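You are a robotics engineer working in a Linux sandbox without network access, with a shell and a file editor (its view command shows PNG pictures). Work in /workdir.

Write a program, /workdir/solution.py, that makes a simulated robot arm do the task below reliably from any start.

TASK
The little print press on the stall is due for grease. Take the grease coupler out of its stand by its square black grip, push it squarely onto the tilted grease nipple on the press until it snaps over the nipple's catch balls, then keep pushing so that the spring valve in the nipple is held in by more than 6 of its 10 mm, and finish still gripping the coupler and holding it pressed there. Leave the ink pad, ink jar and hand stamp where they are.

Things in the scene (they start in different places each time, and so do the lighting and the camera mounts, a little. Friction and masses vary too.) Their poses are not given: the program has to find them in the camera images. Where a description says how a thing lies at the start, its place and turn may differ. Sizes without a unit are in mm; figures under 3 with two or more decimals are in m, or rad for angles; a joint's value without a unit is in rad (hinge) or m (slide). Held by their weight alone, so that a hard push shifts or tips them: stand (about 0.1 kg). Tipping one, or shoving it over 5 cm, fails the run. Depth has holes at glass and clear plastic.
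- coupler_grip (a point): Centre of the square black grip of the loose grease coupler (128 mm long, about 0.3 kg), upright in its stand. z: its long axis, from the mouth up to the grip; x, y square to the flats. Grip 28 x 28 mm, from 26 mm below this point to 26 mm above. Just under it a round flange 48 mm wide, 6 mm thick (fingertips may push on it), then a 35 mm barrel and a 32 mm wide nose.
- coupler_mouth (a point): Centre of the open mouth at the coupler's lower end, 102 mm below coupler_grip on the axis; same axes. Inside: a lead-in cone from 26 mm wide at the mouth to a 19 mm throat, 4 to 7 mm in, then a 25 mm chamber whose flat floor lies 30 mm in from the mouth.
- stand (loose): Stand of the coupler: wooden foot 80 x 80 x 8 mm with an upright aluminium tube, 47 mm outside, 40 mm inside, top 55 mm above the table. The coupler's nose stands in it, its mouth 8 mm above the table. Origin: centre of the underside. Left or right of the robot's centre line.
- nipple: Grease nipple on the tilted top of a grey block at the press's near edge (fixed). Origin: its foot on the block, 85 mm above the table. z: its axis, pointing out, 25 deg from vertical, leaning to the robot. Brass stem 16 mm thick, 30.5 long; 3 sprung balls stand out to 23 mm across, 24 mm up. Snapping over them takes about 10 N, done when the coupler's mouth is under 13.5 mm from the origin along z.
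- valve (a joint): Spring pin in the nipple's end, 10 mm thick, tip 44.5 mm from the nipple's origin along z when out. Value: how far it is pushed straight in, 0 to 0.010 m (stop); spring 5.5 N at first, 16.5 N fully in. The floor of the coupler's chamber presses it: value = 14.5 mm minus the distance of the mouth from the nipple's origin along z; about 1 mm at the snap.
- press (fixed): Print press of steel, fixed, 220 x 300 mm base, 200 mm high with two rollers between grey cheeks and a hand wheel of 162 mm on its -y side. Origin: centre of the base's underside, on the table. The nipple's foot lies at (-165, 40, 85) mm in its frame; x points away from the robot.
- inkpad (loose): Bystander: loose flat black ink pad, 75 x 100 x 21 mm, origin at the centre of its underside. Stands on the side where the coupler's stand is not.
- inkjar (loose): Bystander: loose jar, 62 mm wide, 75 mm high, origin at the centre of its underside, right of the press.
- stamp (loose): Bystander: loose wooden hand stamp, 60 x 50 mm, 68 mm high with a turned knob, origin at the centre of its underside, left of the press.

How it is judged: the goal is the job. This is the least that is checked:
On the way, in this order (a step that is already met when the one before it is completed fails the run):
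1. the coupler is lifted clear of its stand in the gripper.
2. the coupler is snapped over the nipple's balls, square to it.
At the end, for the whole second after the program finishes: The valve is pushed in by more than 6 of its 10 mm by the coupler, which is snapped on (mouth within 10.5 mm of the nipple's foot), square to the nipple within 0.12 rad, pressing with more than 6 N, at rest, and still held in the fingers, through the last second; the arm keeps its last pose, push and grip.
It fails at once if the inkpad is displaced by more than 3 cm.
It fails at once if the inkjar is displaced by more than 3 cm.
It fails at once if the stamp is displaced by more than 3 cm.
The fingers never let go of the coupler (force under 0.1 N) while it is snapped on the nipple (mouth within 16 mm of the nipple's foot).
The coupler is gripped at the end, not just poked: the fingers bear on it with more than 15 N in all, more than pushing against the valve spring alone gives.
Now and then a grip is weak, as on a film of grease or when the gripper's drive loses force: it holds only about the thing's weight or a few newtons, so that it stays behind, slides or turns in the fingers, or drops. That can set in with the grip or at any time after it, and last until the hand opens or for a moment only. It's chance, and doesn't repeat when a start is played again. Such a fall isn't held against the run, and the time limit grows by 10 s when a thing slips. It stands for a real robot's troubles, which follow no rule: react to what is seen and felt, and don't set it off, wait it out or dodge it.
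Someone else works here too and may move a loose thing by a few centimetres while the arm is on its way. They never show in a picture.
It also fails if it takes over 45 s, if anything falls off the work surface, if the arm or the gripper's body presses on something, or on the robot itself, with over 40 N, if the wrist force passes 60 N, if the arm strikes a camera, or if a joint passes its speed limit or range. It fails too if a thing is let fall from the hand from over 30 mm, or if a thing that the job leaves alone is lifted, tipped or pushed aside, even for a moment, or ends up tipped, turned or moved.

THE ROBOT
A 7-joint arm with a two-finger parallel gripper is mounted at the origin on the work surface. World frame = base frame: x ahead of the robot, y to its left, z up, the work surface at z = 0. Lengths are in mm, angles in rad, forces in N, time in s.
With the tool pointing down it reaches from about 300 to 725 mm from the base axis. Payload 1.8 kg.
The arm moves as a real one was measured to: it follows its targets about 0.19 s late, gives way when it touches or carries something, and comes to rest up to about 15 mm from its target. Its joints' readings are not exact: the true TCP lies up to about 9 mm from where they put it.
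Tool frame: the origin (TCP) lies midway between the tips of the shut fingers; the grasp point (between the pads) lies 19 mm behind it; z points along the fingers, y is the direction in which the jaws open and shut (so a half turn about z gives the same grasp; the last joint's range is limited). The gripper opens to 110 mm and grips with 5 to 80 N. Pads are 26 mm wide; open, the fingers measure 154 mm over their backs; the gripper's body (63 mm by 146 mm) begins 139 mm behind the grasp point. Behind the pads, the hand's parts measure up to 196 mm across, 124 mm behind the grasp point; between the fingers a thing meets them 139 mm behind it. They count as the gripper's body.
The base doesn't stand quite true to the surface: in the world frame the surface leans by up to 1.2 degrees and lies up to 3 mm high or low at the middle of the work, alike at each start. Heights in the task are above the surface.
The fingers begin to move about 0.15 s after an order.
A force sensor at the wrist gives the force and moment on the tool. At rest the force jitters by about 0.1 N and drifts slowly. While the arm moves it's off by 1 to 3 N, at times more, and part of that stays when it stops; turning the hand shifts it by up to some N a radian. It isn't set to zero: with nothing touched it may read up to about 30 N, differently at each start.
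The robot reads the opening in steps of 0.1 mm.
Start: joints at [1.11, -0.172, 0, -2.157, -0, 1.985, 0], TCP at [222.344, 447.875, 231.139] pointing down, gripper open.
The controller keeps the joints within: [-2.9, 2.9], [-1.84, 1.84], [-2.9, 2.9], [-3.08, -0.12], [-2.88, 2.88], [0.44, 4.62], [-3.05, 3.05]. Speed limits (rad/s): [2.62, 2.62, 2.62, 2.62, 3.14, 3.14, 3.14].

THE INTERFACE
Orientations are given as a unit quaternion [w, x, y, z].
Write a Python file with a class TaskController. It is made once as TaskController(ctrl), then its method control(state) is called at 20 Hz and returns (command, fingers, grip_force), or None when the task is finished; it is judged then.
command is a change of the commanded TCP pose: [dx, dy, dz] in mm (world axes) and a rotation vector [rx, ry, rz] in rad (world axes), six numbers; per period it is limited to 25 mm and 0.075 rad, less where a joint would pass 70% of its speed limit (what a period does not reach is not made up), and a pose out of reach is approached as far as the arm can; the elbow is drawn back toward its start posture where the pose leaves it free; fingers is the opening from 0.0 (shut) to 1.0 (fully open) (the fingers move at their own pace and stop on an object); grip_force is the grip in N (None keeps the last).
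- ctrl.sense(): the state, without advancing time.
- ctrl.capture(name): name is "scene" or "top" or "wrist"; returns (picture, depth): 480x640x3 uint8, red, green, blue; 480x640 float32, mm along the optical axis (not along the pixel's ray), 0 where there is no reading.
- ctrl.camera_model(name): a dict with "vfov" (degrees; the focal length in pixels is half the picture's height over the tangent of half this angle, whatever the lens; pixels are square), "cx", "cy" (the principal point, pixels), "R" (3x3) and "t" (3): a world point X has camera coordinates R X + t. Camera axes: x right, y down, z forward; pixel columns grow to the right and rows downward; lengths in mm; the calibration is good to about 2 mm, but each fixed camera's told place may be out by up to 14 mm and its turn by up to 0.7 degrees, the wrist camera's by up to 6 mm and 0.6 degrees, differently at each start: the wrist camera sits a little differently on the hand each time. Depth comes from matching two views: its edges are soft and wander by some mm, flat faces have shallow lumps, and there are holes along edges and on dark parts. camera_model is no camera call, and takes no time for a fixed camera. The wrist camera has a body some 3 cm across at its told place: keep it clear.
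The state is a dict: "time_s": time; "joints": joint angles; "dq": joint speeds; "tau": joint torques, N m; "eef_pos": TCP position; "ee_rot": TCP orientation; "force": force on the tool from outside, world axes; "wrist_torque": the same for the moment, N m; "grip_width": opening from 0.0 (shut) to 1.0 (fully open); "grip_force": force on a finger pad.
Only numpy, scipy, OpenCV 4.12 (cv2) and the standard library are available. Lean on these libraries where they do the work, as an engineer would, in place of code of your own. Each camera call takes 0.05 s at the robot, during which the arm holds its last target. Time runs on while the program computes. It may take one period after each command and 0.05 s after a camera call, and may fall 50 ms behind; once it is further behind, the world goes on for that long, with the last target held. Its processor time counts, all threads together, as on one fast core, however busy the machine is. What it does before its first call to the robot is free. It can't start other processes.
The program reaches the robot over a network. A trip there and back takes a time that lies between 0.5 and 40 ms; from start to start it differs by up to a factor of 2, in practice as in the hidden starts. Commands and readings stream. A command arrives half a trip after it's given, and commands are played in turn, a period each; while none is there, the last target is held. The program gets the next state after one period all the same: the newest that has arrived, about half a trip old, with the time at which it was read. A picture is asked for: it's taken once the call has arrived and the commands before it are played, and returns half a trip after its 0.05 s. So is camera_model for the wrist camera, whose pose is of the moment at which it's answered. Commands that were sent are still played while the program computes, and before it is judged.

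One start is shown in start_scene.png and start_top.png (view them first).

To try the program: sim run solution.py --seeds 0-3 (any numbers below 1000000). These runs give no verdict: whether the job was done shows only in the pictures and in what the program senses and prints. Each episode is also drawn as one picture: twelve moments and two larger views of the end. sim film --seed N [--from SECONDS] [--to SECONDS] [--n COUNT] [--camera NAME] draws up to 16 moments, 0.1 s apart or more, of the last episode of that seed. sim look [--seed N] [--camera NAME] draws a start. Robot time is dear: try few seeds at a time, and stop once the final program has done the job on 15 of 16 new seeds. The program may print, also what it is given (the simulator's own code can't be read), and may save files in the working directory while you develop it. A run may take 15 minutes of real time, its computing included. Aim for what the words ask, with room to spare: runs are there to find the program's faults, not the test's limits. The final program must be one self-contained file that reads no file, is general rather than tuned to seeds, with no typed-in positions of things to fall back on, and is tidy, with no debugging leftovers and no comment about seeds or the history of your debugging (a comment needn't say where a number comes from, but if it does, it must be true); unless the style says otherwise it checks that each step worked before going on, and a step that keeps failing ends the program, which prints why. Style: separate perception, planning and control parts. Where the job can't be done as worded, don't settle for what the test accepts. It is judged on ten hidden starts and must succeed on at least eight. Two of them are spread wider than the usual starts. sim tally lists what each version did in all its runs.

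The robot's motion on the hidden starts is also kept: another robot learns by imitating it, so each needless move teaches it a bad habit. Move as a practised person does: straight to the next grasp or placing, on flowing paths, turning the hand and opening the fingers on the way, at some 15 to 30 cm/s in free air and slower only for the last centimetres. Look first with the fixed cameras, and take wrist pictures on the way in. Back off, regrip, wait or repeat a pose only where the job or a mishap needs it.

View /workdir/start_scene.png

View /workdir/start_top.png

```bash
cd /workdir; ls -la; sim --help; sim run --help; sim film --help; sim look --help; nproc; python3 -V
```

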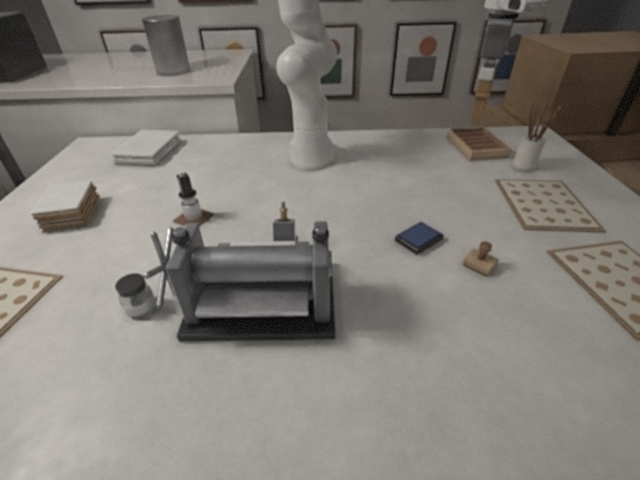

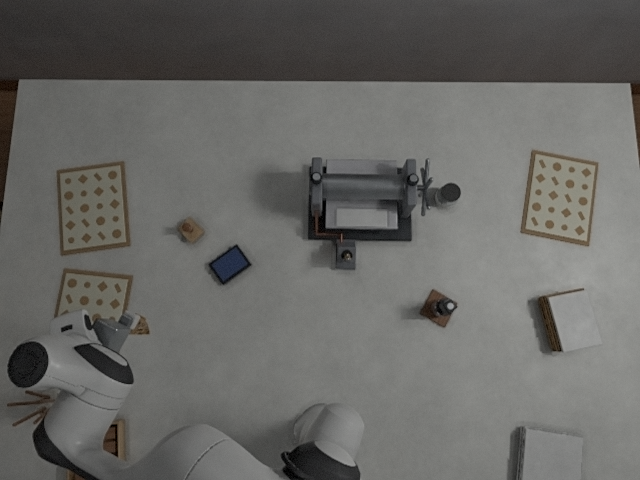

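```text
total 740
drwxr-xr-x  3 agent agent   4096 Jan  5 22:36 .
drwxr-xr-x 23 root  root    4096 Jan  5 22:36 ..
drwxr-xr-x  2 agent agent   4096 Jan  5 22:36 pics
-rw-r--r--  1 agent agent 379959 Jan  1  1970 start_scene.png
-rw-r--r--  1 agent agent 363992 Jan  1  1970 start_top.png
usage: sim [-h] {run,look,film,tally} ...

positional arguments:
  {run,look,film,tally}

options:
  -h, --help            show this help message and exit
usage: sim run [-h] [--seeds SEEDS] [--film] program

positional arguments:
  program

options:
  -h, --help     show this help message and exit
  --seeds SEEDS
  --film
usage: sim film [-h] [--seed SEED] [--from START] [--to STOP] [--n N]
                [--camera CAMERA]

options:
  -h, --help       show this help message and exit
  --seed SEED
  --from START
  --to STOP
  --n N
  --camera CAMERA
usage: sim look [-h] [--seed SEED] [--camera CAMERA]

options:
  -h, --help       show this help message and exit
  --seed SEED
  --camera CAMERA
4
Python 3.13.15
```

```bash
cd /workdir; mkdir -p d; cat > probe.py <<'E'
import numpy as np, pickle, time, os
class TaskController:
    def __init__(s, ctrl):
        s.c=ctrl
    def control(s, st):
        o={'st':st}
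        for n in ('top','scene','wrist'):
            o[n]=s.c.capture(n)+(s.c.camera_model(n),)
            print(n,o[n][2])
        o['top2']=s.c.capture('top')
        print(st)
        name='d/p_%d.pkl'%int(o['top'][0].astype(int).sum())
        print(name)
        pickle.dump(o,open(name,'wb'))
        return None
E
sim run probe.py --seeds 0-5; ls d pics
```

```text
seed 0: ran (1.67 s)
  peaks (forces smoothed over 0.04 s; joint_speed as a share of its limit): {'wrist_N': 0.03, 'joint_speed': 0.0}
  printed:
    top {'vfov': 51.961040537519594, 'cx': 324.72659807067737, 'cy': 239.86158701470154, 'R': array([[-0.02868093, -0.99958783, -0.00125113],
           [-0.98239511,  0.02841873, -0.18464082],
           [ 0.18460027, -0.00406657, -0.98280527]]), 't': array([   1.97314551,  544.52201847, 1345.1713951 ])}
    scene {'vfov': 65.83053536024481, 'cx': 315.62864159126906, 'cy': 235.85589171706164, 'R': array([[-0.02996562,  0.9994907 ,  0.0109732 ],
           [ 0.60765957,  0.02693249, -0.79374082],
           [-0.7936321 , -0.01711697, -0.60815714]]), 't': array([  13.02491672, -241.94802817, 1304.17092629])}
    wrist {'vfov': 55.3610349921928, 'cx': 318.43502196161364, 'cy': 241.8214464400207, 'R': array([[ 8.95570141e-01, -4.44920350e-01,  6.34583488e-05],
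           [-4.32891881e-01, -8.71325348e-01,  2.31077382e-01],
           [-1.02755737e-01, -2.06973475e-01, -9.72935373e-01]]), 't': array([ -4.19492456, 455.86742672, 574.61294088])}
    {'time_s': 0.0, 'joints': array([ 1.10998961e+00, -1.72396177e-01, -4.52481160e-04, -2.15573524e+00,
           -8.33375114e-08,  1.98526792e+00,  1.93036290e-05]), 'dq': array([-0.00266361, -0.00090125, -0.00206625, -0.00024812,  0.00130171,
            0.00384067,  0.00047358]), 'tau': array([-3.84295494e-01, -2.65252473e+01, -5.75594151e-01,  2.49436845e+01,
            7.41016209e-01,  2.59381916e+00, -4.02917700e-03]), 'eef_pos': array([222.79621613, 448.29096363, 231.95613879]), 'ee_rot': array([-5.40971721e-04,  8.50025304e-01,  5.26740972e-01,  7.99347556e-04]), 'force': array([  5.76749126,  11.19020026, -18.75028808]), 'wrist_torque': array([ 0.25560538, -0.34617649, -0.12970218]), 'grip_force': 0.0, 'grip_width': 0.9995294117647058}
    d/p_93374946.pkl
seed 1: ran (1.6 s)
  peaks (forces smoothed over 0.04 s; joint_speed as a share of its limit): {'wrist_N': 0.03, 'joint_speed': 0.0}
  printed:
    top {'vfov': 51.961040537519594, 'cx': 324.72659807067737, 'cy': 239.86158701470154, 'R': array([[-0.03732943, -0.9992186 , -0.0129882 ],
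           [-0.98071538,  0.03912716, -0.19148475],
           [ 0.19184332,  0.00558971, -0.98140965]]), 't': array([  33.93449277,  529.63421765, 1361.22314395])}
    scene {'vfov': 65.83053536024481, 'cx': 315.62864159126906, 'cy': 235.85589171706164, 'R': array([[ 0.01195853,  0.99987695,  0.0101523 ],
           [ 0.58613886,  0.00121628, -0.8102097 ],
           [-0.81012236,  0.01563958, -0.58605219]]), 't': array([ -16.53434014, -246.7163333 , 1287.52262064])}
    wrist {'vfov': 55.3610349921928, 'cx': 318.43502196161364, 'cy': 241.8214464400207, 'R': array([[ 8.95570294e-01, -4.44920043e-01,  6.36414092e-05],
           [-4.32891621e-01, -8.71325479e-01,  2.31077377e-01],
           [-1.02755504e-01, -2.06973584e-01, -9.72935374e-01]]), 't': array([ -4.19717365, 455.86611436, 574.61716697])}
    {'time_s': 0.0, 'joints': array([ 1.11000201e+00, -1.72384811e-01, -4.69778295e-04, -2.15574758e+00,
            3.42036752e-06,  1.98530072e+00, -5.21187597e-06]), 'dq': array([-2.29195651e-03,  4.26141537e-05,  2.78266485e-03,  1.95054854e-03,
            1.62073431e-03,  1.91151105e-03,  1.20170879e-03]), 'tau': array([-3.83382621e-01, -2.65184546e+01, -5.72328682e-01,  2.49517704e+01,
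            7.47067005e-01,  2.59642801e+00, -4.13553147e-03]), 'eef_pos': array([222.79936616, 448.29498887, 231.94751083]), 'ee_rot': array([-5.45977277e-04,  8.50020437e-01,  5.26748817e-01,  8.01594830e-04]), 'force': array([  1.69543765, -10.59302238,  -4.83299388]), 'wrist_torque': array([-0.11284839,  0.03804847, -0.13780651]), 'grip_force': 0.0, 'grip_width': 0.9995294117647058}
    d/p_99501408.pkl
seed 2: ran (1.59 s)
  peaks (forces smoothed over 0.04 s; joint_speed as a share of its limit): {'wrist_N': 0.03, 'joint_speed': 0.0}
  printed:
    top {'vfov': 51.961040537519594, 'cx': 324.72659807067737, 'cy': 239.86158701470154, 'R': array([[-0.08945195, -0.99598713,  0.00282735],
           [-0.97732547,  0.08722819, -0.19294082],
           [ 0.19191995, -0.02002217, -0.98120632]]), 't': array([  39.43031226,  550.3890861 , 1371.36213826])}
    scene {'vfov': 65.83053536024481, 'cx': 315.62864159126906, 'cy': 235.85589171706164, 'R': array([[-0.04486649,  0.99891872, -0.01218117],
           [ 0.60132918,  0.0172677 , -0.79881477],
           [-0.79774069, -0.04316491, -0.60145372]]), 't': array([  32.46161757, -259.25738088, 1305.47014665])}
    wrist {'vfov': 55.3610349921928, 'cx': 318.43502196161364, 'cy': 241.8214464400207, 'R': array([[ 8.95570294e-01, -4.44920043e-01,  6.36414092e-05],
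           [-4.32891621e-01, -8.71325479e-01,  2.31077377e-01],
           [-1.02755504e-01, -2.06973584e-01, -9.72935374e-01]]), 't': array([ -4.20802545, 455.85877955, 574.62467419])}
    {'time_s': 0.0, 'joints': array([ 1.11001871e+00, -1.72384386e-01, -4.61801165e-04, -2.15573640e+00,
           -1.00738372e-05,  1.98531067e+00,  3.05400480e-06]), 'dq': array([ 0.00146223,  0.00105665,  0.00156169, -0.00210097,  0.00130699,
            0.00061471,  0.00041608]), 'tau': array([-3.84418036e-01, -2.65246895e+01, -5.82480819e-01,  2.49436104e+01,
            7.42877125e-01,  2.59428017e+00, -1.13764903e-02]), 'eef_pos': array([222.79555401, 448.30603312, 231.95347926]), 'ee_rot': array([-5.45613301e-04,  8.50014710e-01,  5.26758039e-01,  8.14005323e-04]), 'force': array([ -0.43028094,  -4.09820009, -16.07105167]), 'wrist_torque': array([ 0.16357788,  0.2124029 , -0.05972522]), 'grip_force': 0.0, 'grip_width': 0.9995294117647058}
    d/p_92455792.pkl
seed 3: ran (1.6 s)
  peaks (forces smoothed over 0.04 s; joint_speed as a share of its limit): {'wrist_N': 0.03, 'joint_speed': 0.0}
  printed:
    top {'vfov': 51.961040537519594, 'cx': 324.72659807067737, 'cy': 239.86158701470154, 'R': array([[ 0.02336934, -0.99972631,  0.00108205],
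           [-0.98641006, -0.02323411, -0.16265107],
           [ 0.16263169,  0.00273371, -0.98668306]]), 't': array([  -5.93599137,  522.39434806, 1384.14780552])}
    scene {'vfov': 65.83053536024481, 'cx': 315.62864159126906, 'cy': 235.85589171706164, 'R': array([[-0.02995556,  0.99951011, -0.00906641],
           [ 0.60493448,  0.01090781, -0.79620054],
           [-0.79571159, -0.02933522, -0.60496488]]), 't': array([  26.46579667, -264.42698462, 1306.86652945])}
    wrist {'vfov': 55.3610349921928, 'cx': 318.43502196161364, 'cy': 241.8214464400207, 'R': array([[ 8.95570294e-01, -4.44920043e-01,  6.36414092e-05],
           [-4.32891621e-01, -8.71325479e-01,  2.31077377e-01],
           [-1.02755504e-01, -2.06973584e-01, -9.72935374e-01]]), 't': array([ -4.19935924, 455.86446156, 574.61442795])}
    {'time_s': 0.0, 'joints': array([ 1.11000668e+00, -1.72386618e-01, -4.74189242e-04, -2.15573780e+00,
            2.01135370e-05,  1.98529419e+00,  6.96503470e-06]), 'dq': array([ 1.35590577e-04,  1.55825216e-03, -4.62957002e-04, -1.50922785e-03,
            7.56725382e-05, -1.56405132e-03,  8.46488473e-05]), 'tau': array([-3.77521736e-01, -2.65217888e+01, -5.78934456e-01,  2.49374070e+01,
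            7.42700528e-01,  2.59822279e+00, -2.71787860e-03]), 'eef_pos': array([222.79584396, 448.29906075, 231.95246732]), 'ee_rot': array([-5.54131264e-04,  8.50025324e-01,  5.26740925e-01,  7.99512654e-04]), 'force': array([ 5.25905817, -0.06024109,  0.41476851]), 'wrist_torque': array([-0.00020037, -0.07277617, -0.03875757]), 'grip_force': 0.0, 'grip_width': 0.9995294117647058}
    d/p_91311588.pkl
seed 4: ran (1.61 s)
  peaks (forces smoothed over 0.04 s; joint_speed as a share of its limit): {'wrist_N': 0.03, 'joint_speed': 0.0}
  printed:
    top {'vfov': 51.961040537519594, 'cx': 324.72659807067737, 'cy': 239.86158701470154, 'R': array([[ 0.07218924, -0.99738883,  0.00205872],
           [-0.97873315, -0.07123606, -0.19237161],
           [ 0.19201595,  0.01187222, -0.98131999]]), 't': array([ -30.55637885,  532.60386629, 1360.52722045])}
    scene {'vfov': 65.83053536024481, 'cx': 315.62864159126906, 'cy': 235.85589171706164, 'R': array([[-0.02319021,  0.99969357, -0.00865928],
           [ 0.57604586,  0.00628251, -0.81739323],
           [-0.81708835, -0.02394366, -0.57601504]]), 't': array([  -4.57079228, -210.36188212, 1317.36752436])}
    wrist {'vfov': 55.3610349921928, 'cx': 318.43502196161364, 'cy': 241.8214464400207, 'R': array([[ 8.95570306e-01, -4.44920018e-01,  6.35456441e-05],
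           [-4.32891601e-01, -8.71325552e-01,  2.31077138e-01],
           [-1.02755475e-01, -2.06973332e-01, -9.72935431e-01]]), 't': array([ -4.19416438, 455.86838344, 574.61752947])}
    {'time_s': 0.0, 'joints': array([ 1.11000493e+00, -1.72384288e-01, -4.65303570e-04, -2.15572786e+00,
            6.00763521e-06,  1.98529334e+00, -1.99502532e-05]), 'dq': array([-8.56908486e-04, -9.77289247e-04, -1.12819307e-03,  3.51277677e-04,
            1.05042488e-03, -5.26760191e-04,  7.80592180e-05]), 'tau': array([-3.81980379e-01, -2.65301868e+01, -5.81416707e-01,  2.49448561e+01,
            7.39610473e-01,  2.60322254e+00, -1.30220063e-02]), 'eef_pos': array([222.79807041, 448.30209941, 231.95593566]), 'ee_rot': array([-5.49768580e-04,  8.50014893e-01,  5.26757753e-01,  8.06199716e-04]), 'force': array([-13.04427463,  -1.05543273,  -3.96613975]), 'wrist_torque': array([ 0.02132859,  0.39595086, -0.14085467]), 'grip_force': 0.0, 'grip_width': 0.9995294117647058}
    d/p_94537823.pkl
seed 5: ran (1.67 s)
  peaks (forces smoothed over 0.04 s; joint_speed as a share of its limit): {'wrist_N': 0.03, 'joint_speed': 0.0}
  printed:
    top {'vfov': 51.961040537519594, 'cx': 324.72659807067737, 'cy': 239.86158701470154, 'R': array([[-9.97166388e-02, -9.95015875e-01,  2.87475744e-05],
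           [-9.78019903e-01,  9.80080511e-02, -1.84042090e-01],
           [ 1.83121983e-01, -1.83801743e-02, -9.82918363e-01]]), 't': array([  41.95182278,  528.71186279, 1353.23720453])}
    scene {'vfov': 65.83053536024481, 'cx': 315.62864159126906, 'cy': 235.85589171706164, 'R': array([[-0.03770421,  0.99919611,  0.01362062],
           [ 0.59640777,  0.03343749, -0.80198485],
           [-0.80179558, -0.02211476, -0.59718906]]), 't': array([  28.36023604, -243.55314813, 1304.50633679])}
    wrist {'vfov': 55.3610349921928, 'cx': 318.43502196161364, 'cy': 241.8214464400207, 'R': array([[ 8.95570203e-01, -4.44920226e-01,  6.33844562e-05],
           [-4.32891762e-01, -8.71325450e-01,  2.31077221e-01],
           [-1.02755701e-01, -2.06973312e-01, -9.72935411e-01]]), 't': array([ -4.2067686 , 455.85943659, 574.62152466])}
    {'time_s': 0.0, 'joints': array([ 1.11000761e+00, -1.72397440e-01, -4.68528627e-04, -2.15575672e+00,
            8.36378916e-06,  1.98527776e+00, -2.37068560e-05]), 'dq': array([-0.00136866, -0.00210156,  0.00081145, -0.00028774,  0.00119594,
           -0.0032231 , -0.00139548]), 'tau': array([-3.79147186e-01, -2.65318366e+01, -5.75191146e-01,  2.49342804e+01,
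            7.38384725e-01,  2.59259323e+00, -1.25720362e-03]), 'eef_pos': array([222.79034371, 448.28761946, 231.94747132]), 'ee_rot': array([-5.42679892e-04,  8.50014297e-01,  5.26758743e-01,  7.92185390e-04]), 'force': array([  2.60439595, -13.1778177 ,  -2.56086111]), 'wrist_torque': array([-0.78137922, -0.26220496,  0.56800403]), 'grip_force': 0.0, 'grip_width': 0.9995294117647058}
    d/p_93740338.pkl
6 run
d:
p_91311588.pkl
p_92455792.pkl
p_93374946.pkl
p_93740338.pkl
p_94537823.pkl
p_99501408.pkl

pics:
```

```bash
cd /workdir; i=0; for n in 93374946 99501408 92455792 91311588 94537823 93740338; do mv d/p_$n.pkl d/s$i.pkl; i=$((i+1)); done
cat > u.py <<'E'
import numpy as np,pickle,cv2
def cloud(d,m):
    f=240/np.tan(np.radians(m['vfov'])/2)
    v,u=np.mgrid[:480,:640]
    P=np.dstack([(u-m['cx'])/f*d,(v-m['cy'])/f*d,d])
    return (P-m['t'])@m['R']
def hm(z,lo,hi,ok):
    im=cv2.applyColorMap(np.clip((z-lo)/(hi-lo)*255,0,255).astype(np.uint8),cv2.COLORMAP_TURBO); im[~ok]=0; return im
E
cat > v1.py <<'E'
from u import *
rows=[]
for s in (0,1,2):
    o=pickle.load(open(f'd/s{s}.pkl','rb'))
    r=[]
    for n in ('top','scene'):
        im,d,m=o[n]; P=cloud(d,m)
        r+=[im[100:400,100:560,::-1],hm(P[...,2],-20,200,d>0)[100:400,100:560]]
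    rows.append(np.hstack(r))
cv2.imwrite('a.png',np.vstack(rows))
o=pickle.load(open(f'd/s0.pkl','rb'))
r=[]
for n in ('top','scene','wrist'):
    im,d,m=o[n]; P=cloud(d,m)
    r.append(np.vstack([im[...,::-1],hm(P[...,2],-25,25,d>0)]))
cv2.imwrite('b.png',np.hstack(r))
from scipy.spatial.transform import Rotation as R
st=o['st'];m=o['wrist'][2]
Rt=R.from_quat(st['ee_rot'],scalar_first=True).as_matrix()
print(Rt.T@(-m['R'].T@m['t']-st['eef_pos']),Rt.T@m['R'].T,Rt)
E
python3 v1.py
```

View /workdir/a.png

View /workdir/b.png

```text
[  76.13539566    4.0589463  -221.61860667] [[ 1.86711744e-04 -9.72487840e-01 -2.32953569e-01]
 [ 9.99999973e-01  1.48803095e-04  1.80304332e-04]
 [-1.40679558e-04 -2.32953597e-01  9.72487842e-01]] [[ 4.45086620e-01  8.95487174e-01  7.89027359e-04]
 [ 8.95485444e-01 -4.45087312e-01  1.76177752e-03]
 [ 1.92883524e-03 -7.75810856e-05 -9.99998137e-01]]
```

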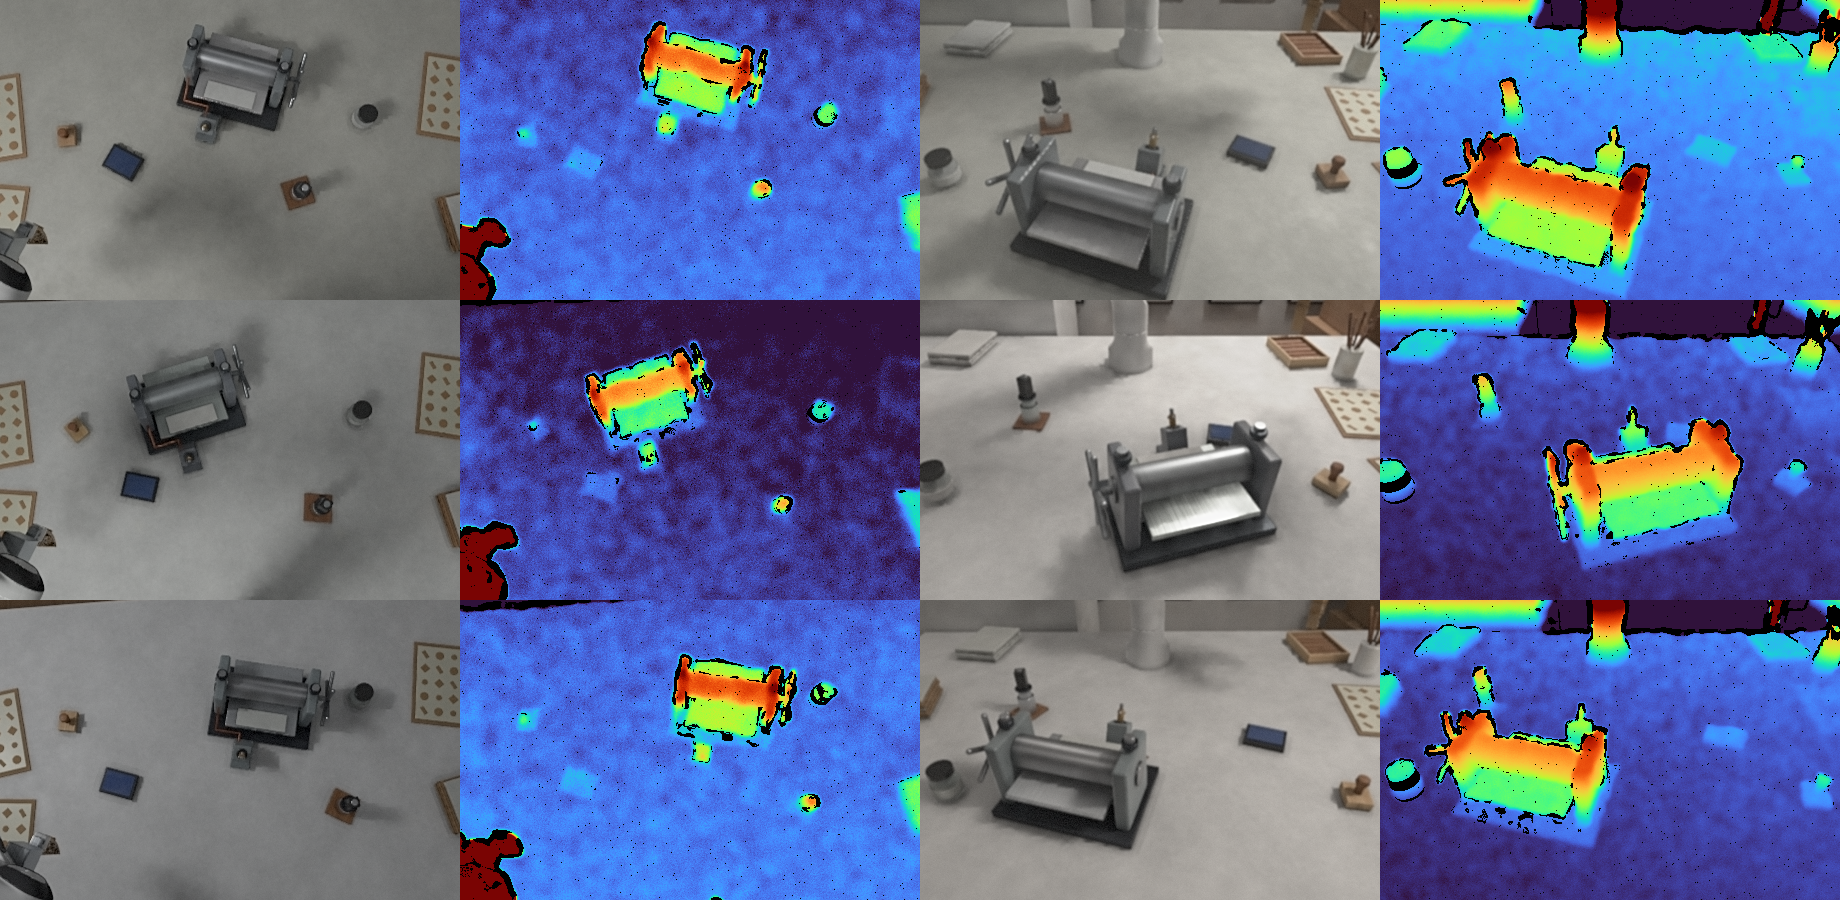

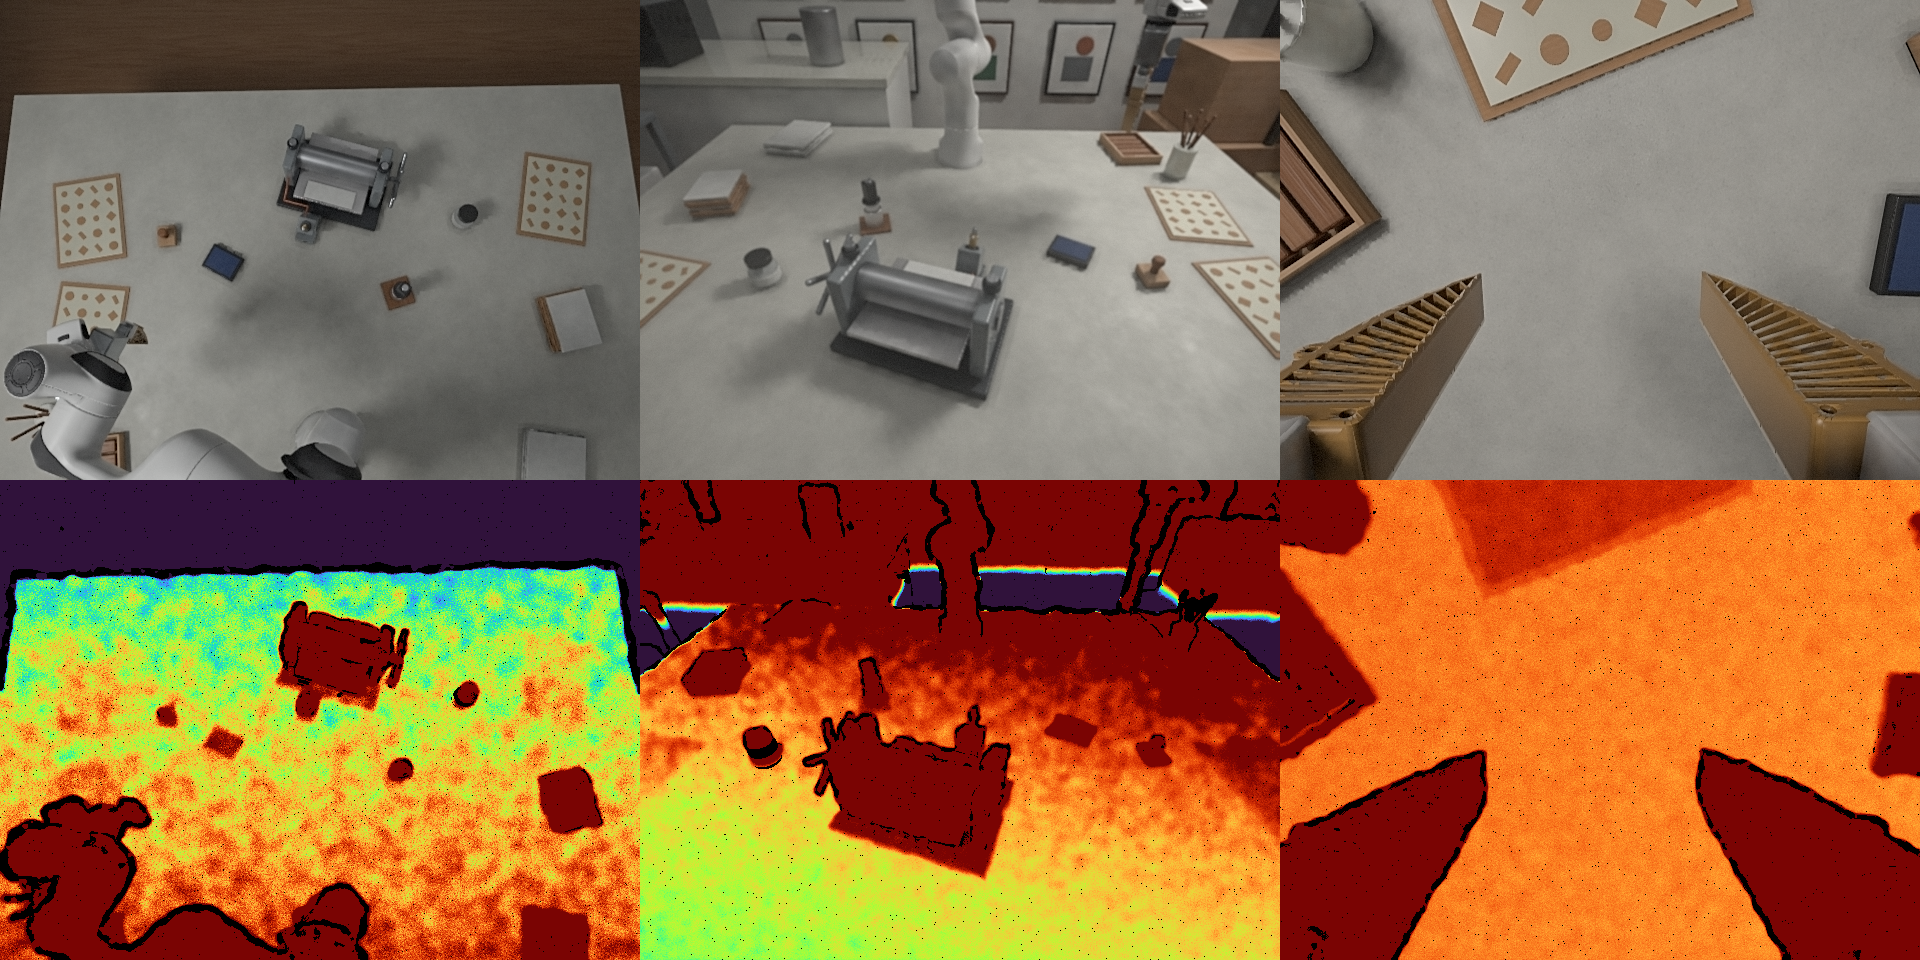

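```bash
cd /workdir; cat > v2.py <<'E'
from u import *
from scipy import ndimage as N
def plane(P,ok):
    Q=P[::4,::4][ok[::4,::4]]; Q=Q[(abs(Q[:,2])<45)&(Q[:,0]>150)&(Q[:,0]<900)&(abs(Q[:,1])<550)]
    A=np.c_[Q[:,:2],np.ones(len(Q))];k=np.ones(len(Q),bool)
    for t in (15,8,6,6):
        c=np.linalg.lstsq(A[k],Q[k,2],rcond=None)[0];k=abs(A@c-Q[:,2])<t
    return c
rows=[]
for s in range(6):
    o=pickle.load(open(f'd/s{s}.pkl','rb'))
    im,d,m=o['top'];P=cloud(d,m);c=plane(P,d>0)
    print(s,c,plane(cloud(*o['scene'][1:]),o['scene'][1]>0),plane(cloud(*o['wrist'][1:]),o['wrist'][1]>0))
    h=P[...,2]-P[...,:2]@c[:2]-c[2]
    L,n=N.label((h>45)&(h<230)&(d>0)&(P[...,0]>200)&(abs(P[...,1])<500))
    r=[]
    for i in range(1,n+1):
        k=L==i
        if k.sum()>60:
            print('  ',k.sum(),P[k].mean(0).round(),np.percentile(h[k],[50,90,99]).round())
            if k.sum()<600 and np.percentile(h[k],99)>90:
                v,u=np.argwhere(k).mean(0).astype(int)
                if u<30: continue
                r+=[im[v-25:v+25,u-25:u+25,::-1],hm(h,0,150,d>0)[v-25:v+25,u-25:u+25]]
                m2=o['scene'][2];X=m2['R']@P[k].mean(0)+m2['t'];f=240/np.tan(np.radians(m2['vfov'])/2)
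                u,v=int(X[0]/X[2]*f+m2['cx']),int(X[1]/X[2]*f+m2['cy'])
                r+=[o['scene'][0][v-25:v+25,u-25:u+25,::-1]]
    r=(r+[np.zeros((50,50,3),np.uint8)]*6)[:6]
    rows.append(np.hstack(r))
cv2.imwrite('a.png',cv2.resize(np.vstack(rows),None,fx=4.5,fy=4.5,interpolation=cv2.INTER_CUBIC))
E
python3 v2.py
```

View /workdir/a.png

```text
0 [-2.06995749e-02  3.95840858e-04  1.49779479e+01] [-2.59927750e-02  8.09511555e-03  2.76220107e+01] [-1.35086087e-03  2.15362436e-03  1.21685631e+01]
   6285 [726. -53. 114.] [104. 162. 190.]
   268 [ 606. -416.   72.] [72. 77. 82.]
   330 [587.  35.  81.] [ 81.  97. 108.]
   255 [ 395. -211.  105.] [ 99. 133. 138.]
1 [-0.02310482  0.00874917 -0.43386265] [-0.01682586  0.00493998  0.67474387] [ 3.87873087e-03 -1.29321878e-03  9.58600027e+00]
   6038 [656. 118. 100.] [106. 161. 192.]
   247 [ 603. -385.   51.] [71. 78. 82.]
   307 [497. 120.  64.] [ 77.  95. 103.]
   191 [ 334. -236.   94.] [110. 137. 146.]
2 [-1.29815601e-02  1.30298010e-03  1.79596781e+01] [-0.01884816  0.01043529  5.39580382] [ 1.08380626e-02 -1.54163846e-03  5.22867311e+00]
   6143 [ 651. -138.  123.] [103. 159. 188.]
   119 [ 659. -436.   73.] [66. 72. 76.]
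   61 [652. 450.  63.] [52. 60. 64.]
   277 [507. -54.  89.] [ 80.  95. 105.]
   187 [ 339. -327.  105.] [ 91. 129. 133.]
3 [-2.07162138e-02 -9.05340590e-03  1.38510632e+01] [-1.65568380e-02 -5.13746878e-03  5.55631087e+00] [1.22539993e-03 2.79051873e-05 1.41644976e+01]
   6186 [705.  -3. 112.] [100. 160. 189.]
   276 [ 625. -433.   75.] [72. 77. 81.]
   270 [543.  35.  80.] [ 78.  98. 110.]
   166 [ 424. -239.  106.] [104. 128. 133.]
4 [-2.17420560e-02  4.17188599e-04 -9.10026339e+00] [-2.51055818e-02 -5.84594742e-04  2.62674259e+01] [ 3.74390512e-03 -1.88183921e-03  8.98347430e+00]
   5620 [743. -66.  86.] [ 95. 157. 187.]
   74 [ 782. -209.  119.] [159. 170. 172.]
   250 [600.  12.  57.] [ 82.  98. 107.]
   249 [ 623. -400.   48.] [73. 77. 80.]
   206 [ 413. -310.   71.] [ 84. 131. 139.]
5 [-1.94572441e-02 -5.60423929e-04 -5.36449942e+00] [-2.38343427e-02 -5.67524119e-03  2.02894298e+01] [ 7.86426229e-03 -2.42237537e-04  7.10093590e+00]
   5792 [767. 118.  93.] [ 97. 161. 188.]
   76 [729. -52.  52.] [ 64. 104. 113.]
   291 [ 609. -422.   54.] [73. 78. 81.]
   245 [619. 174.  61.] [ 79. 100. 112.]
   70 [580. 455.  38.] [55. 62. 65.]
   196 [398. 315.  83.] [ 96. 135. 142.]
```

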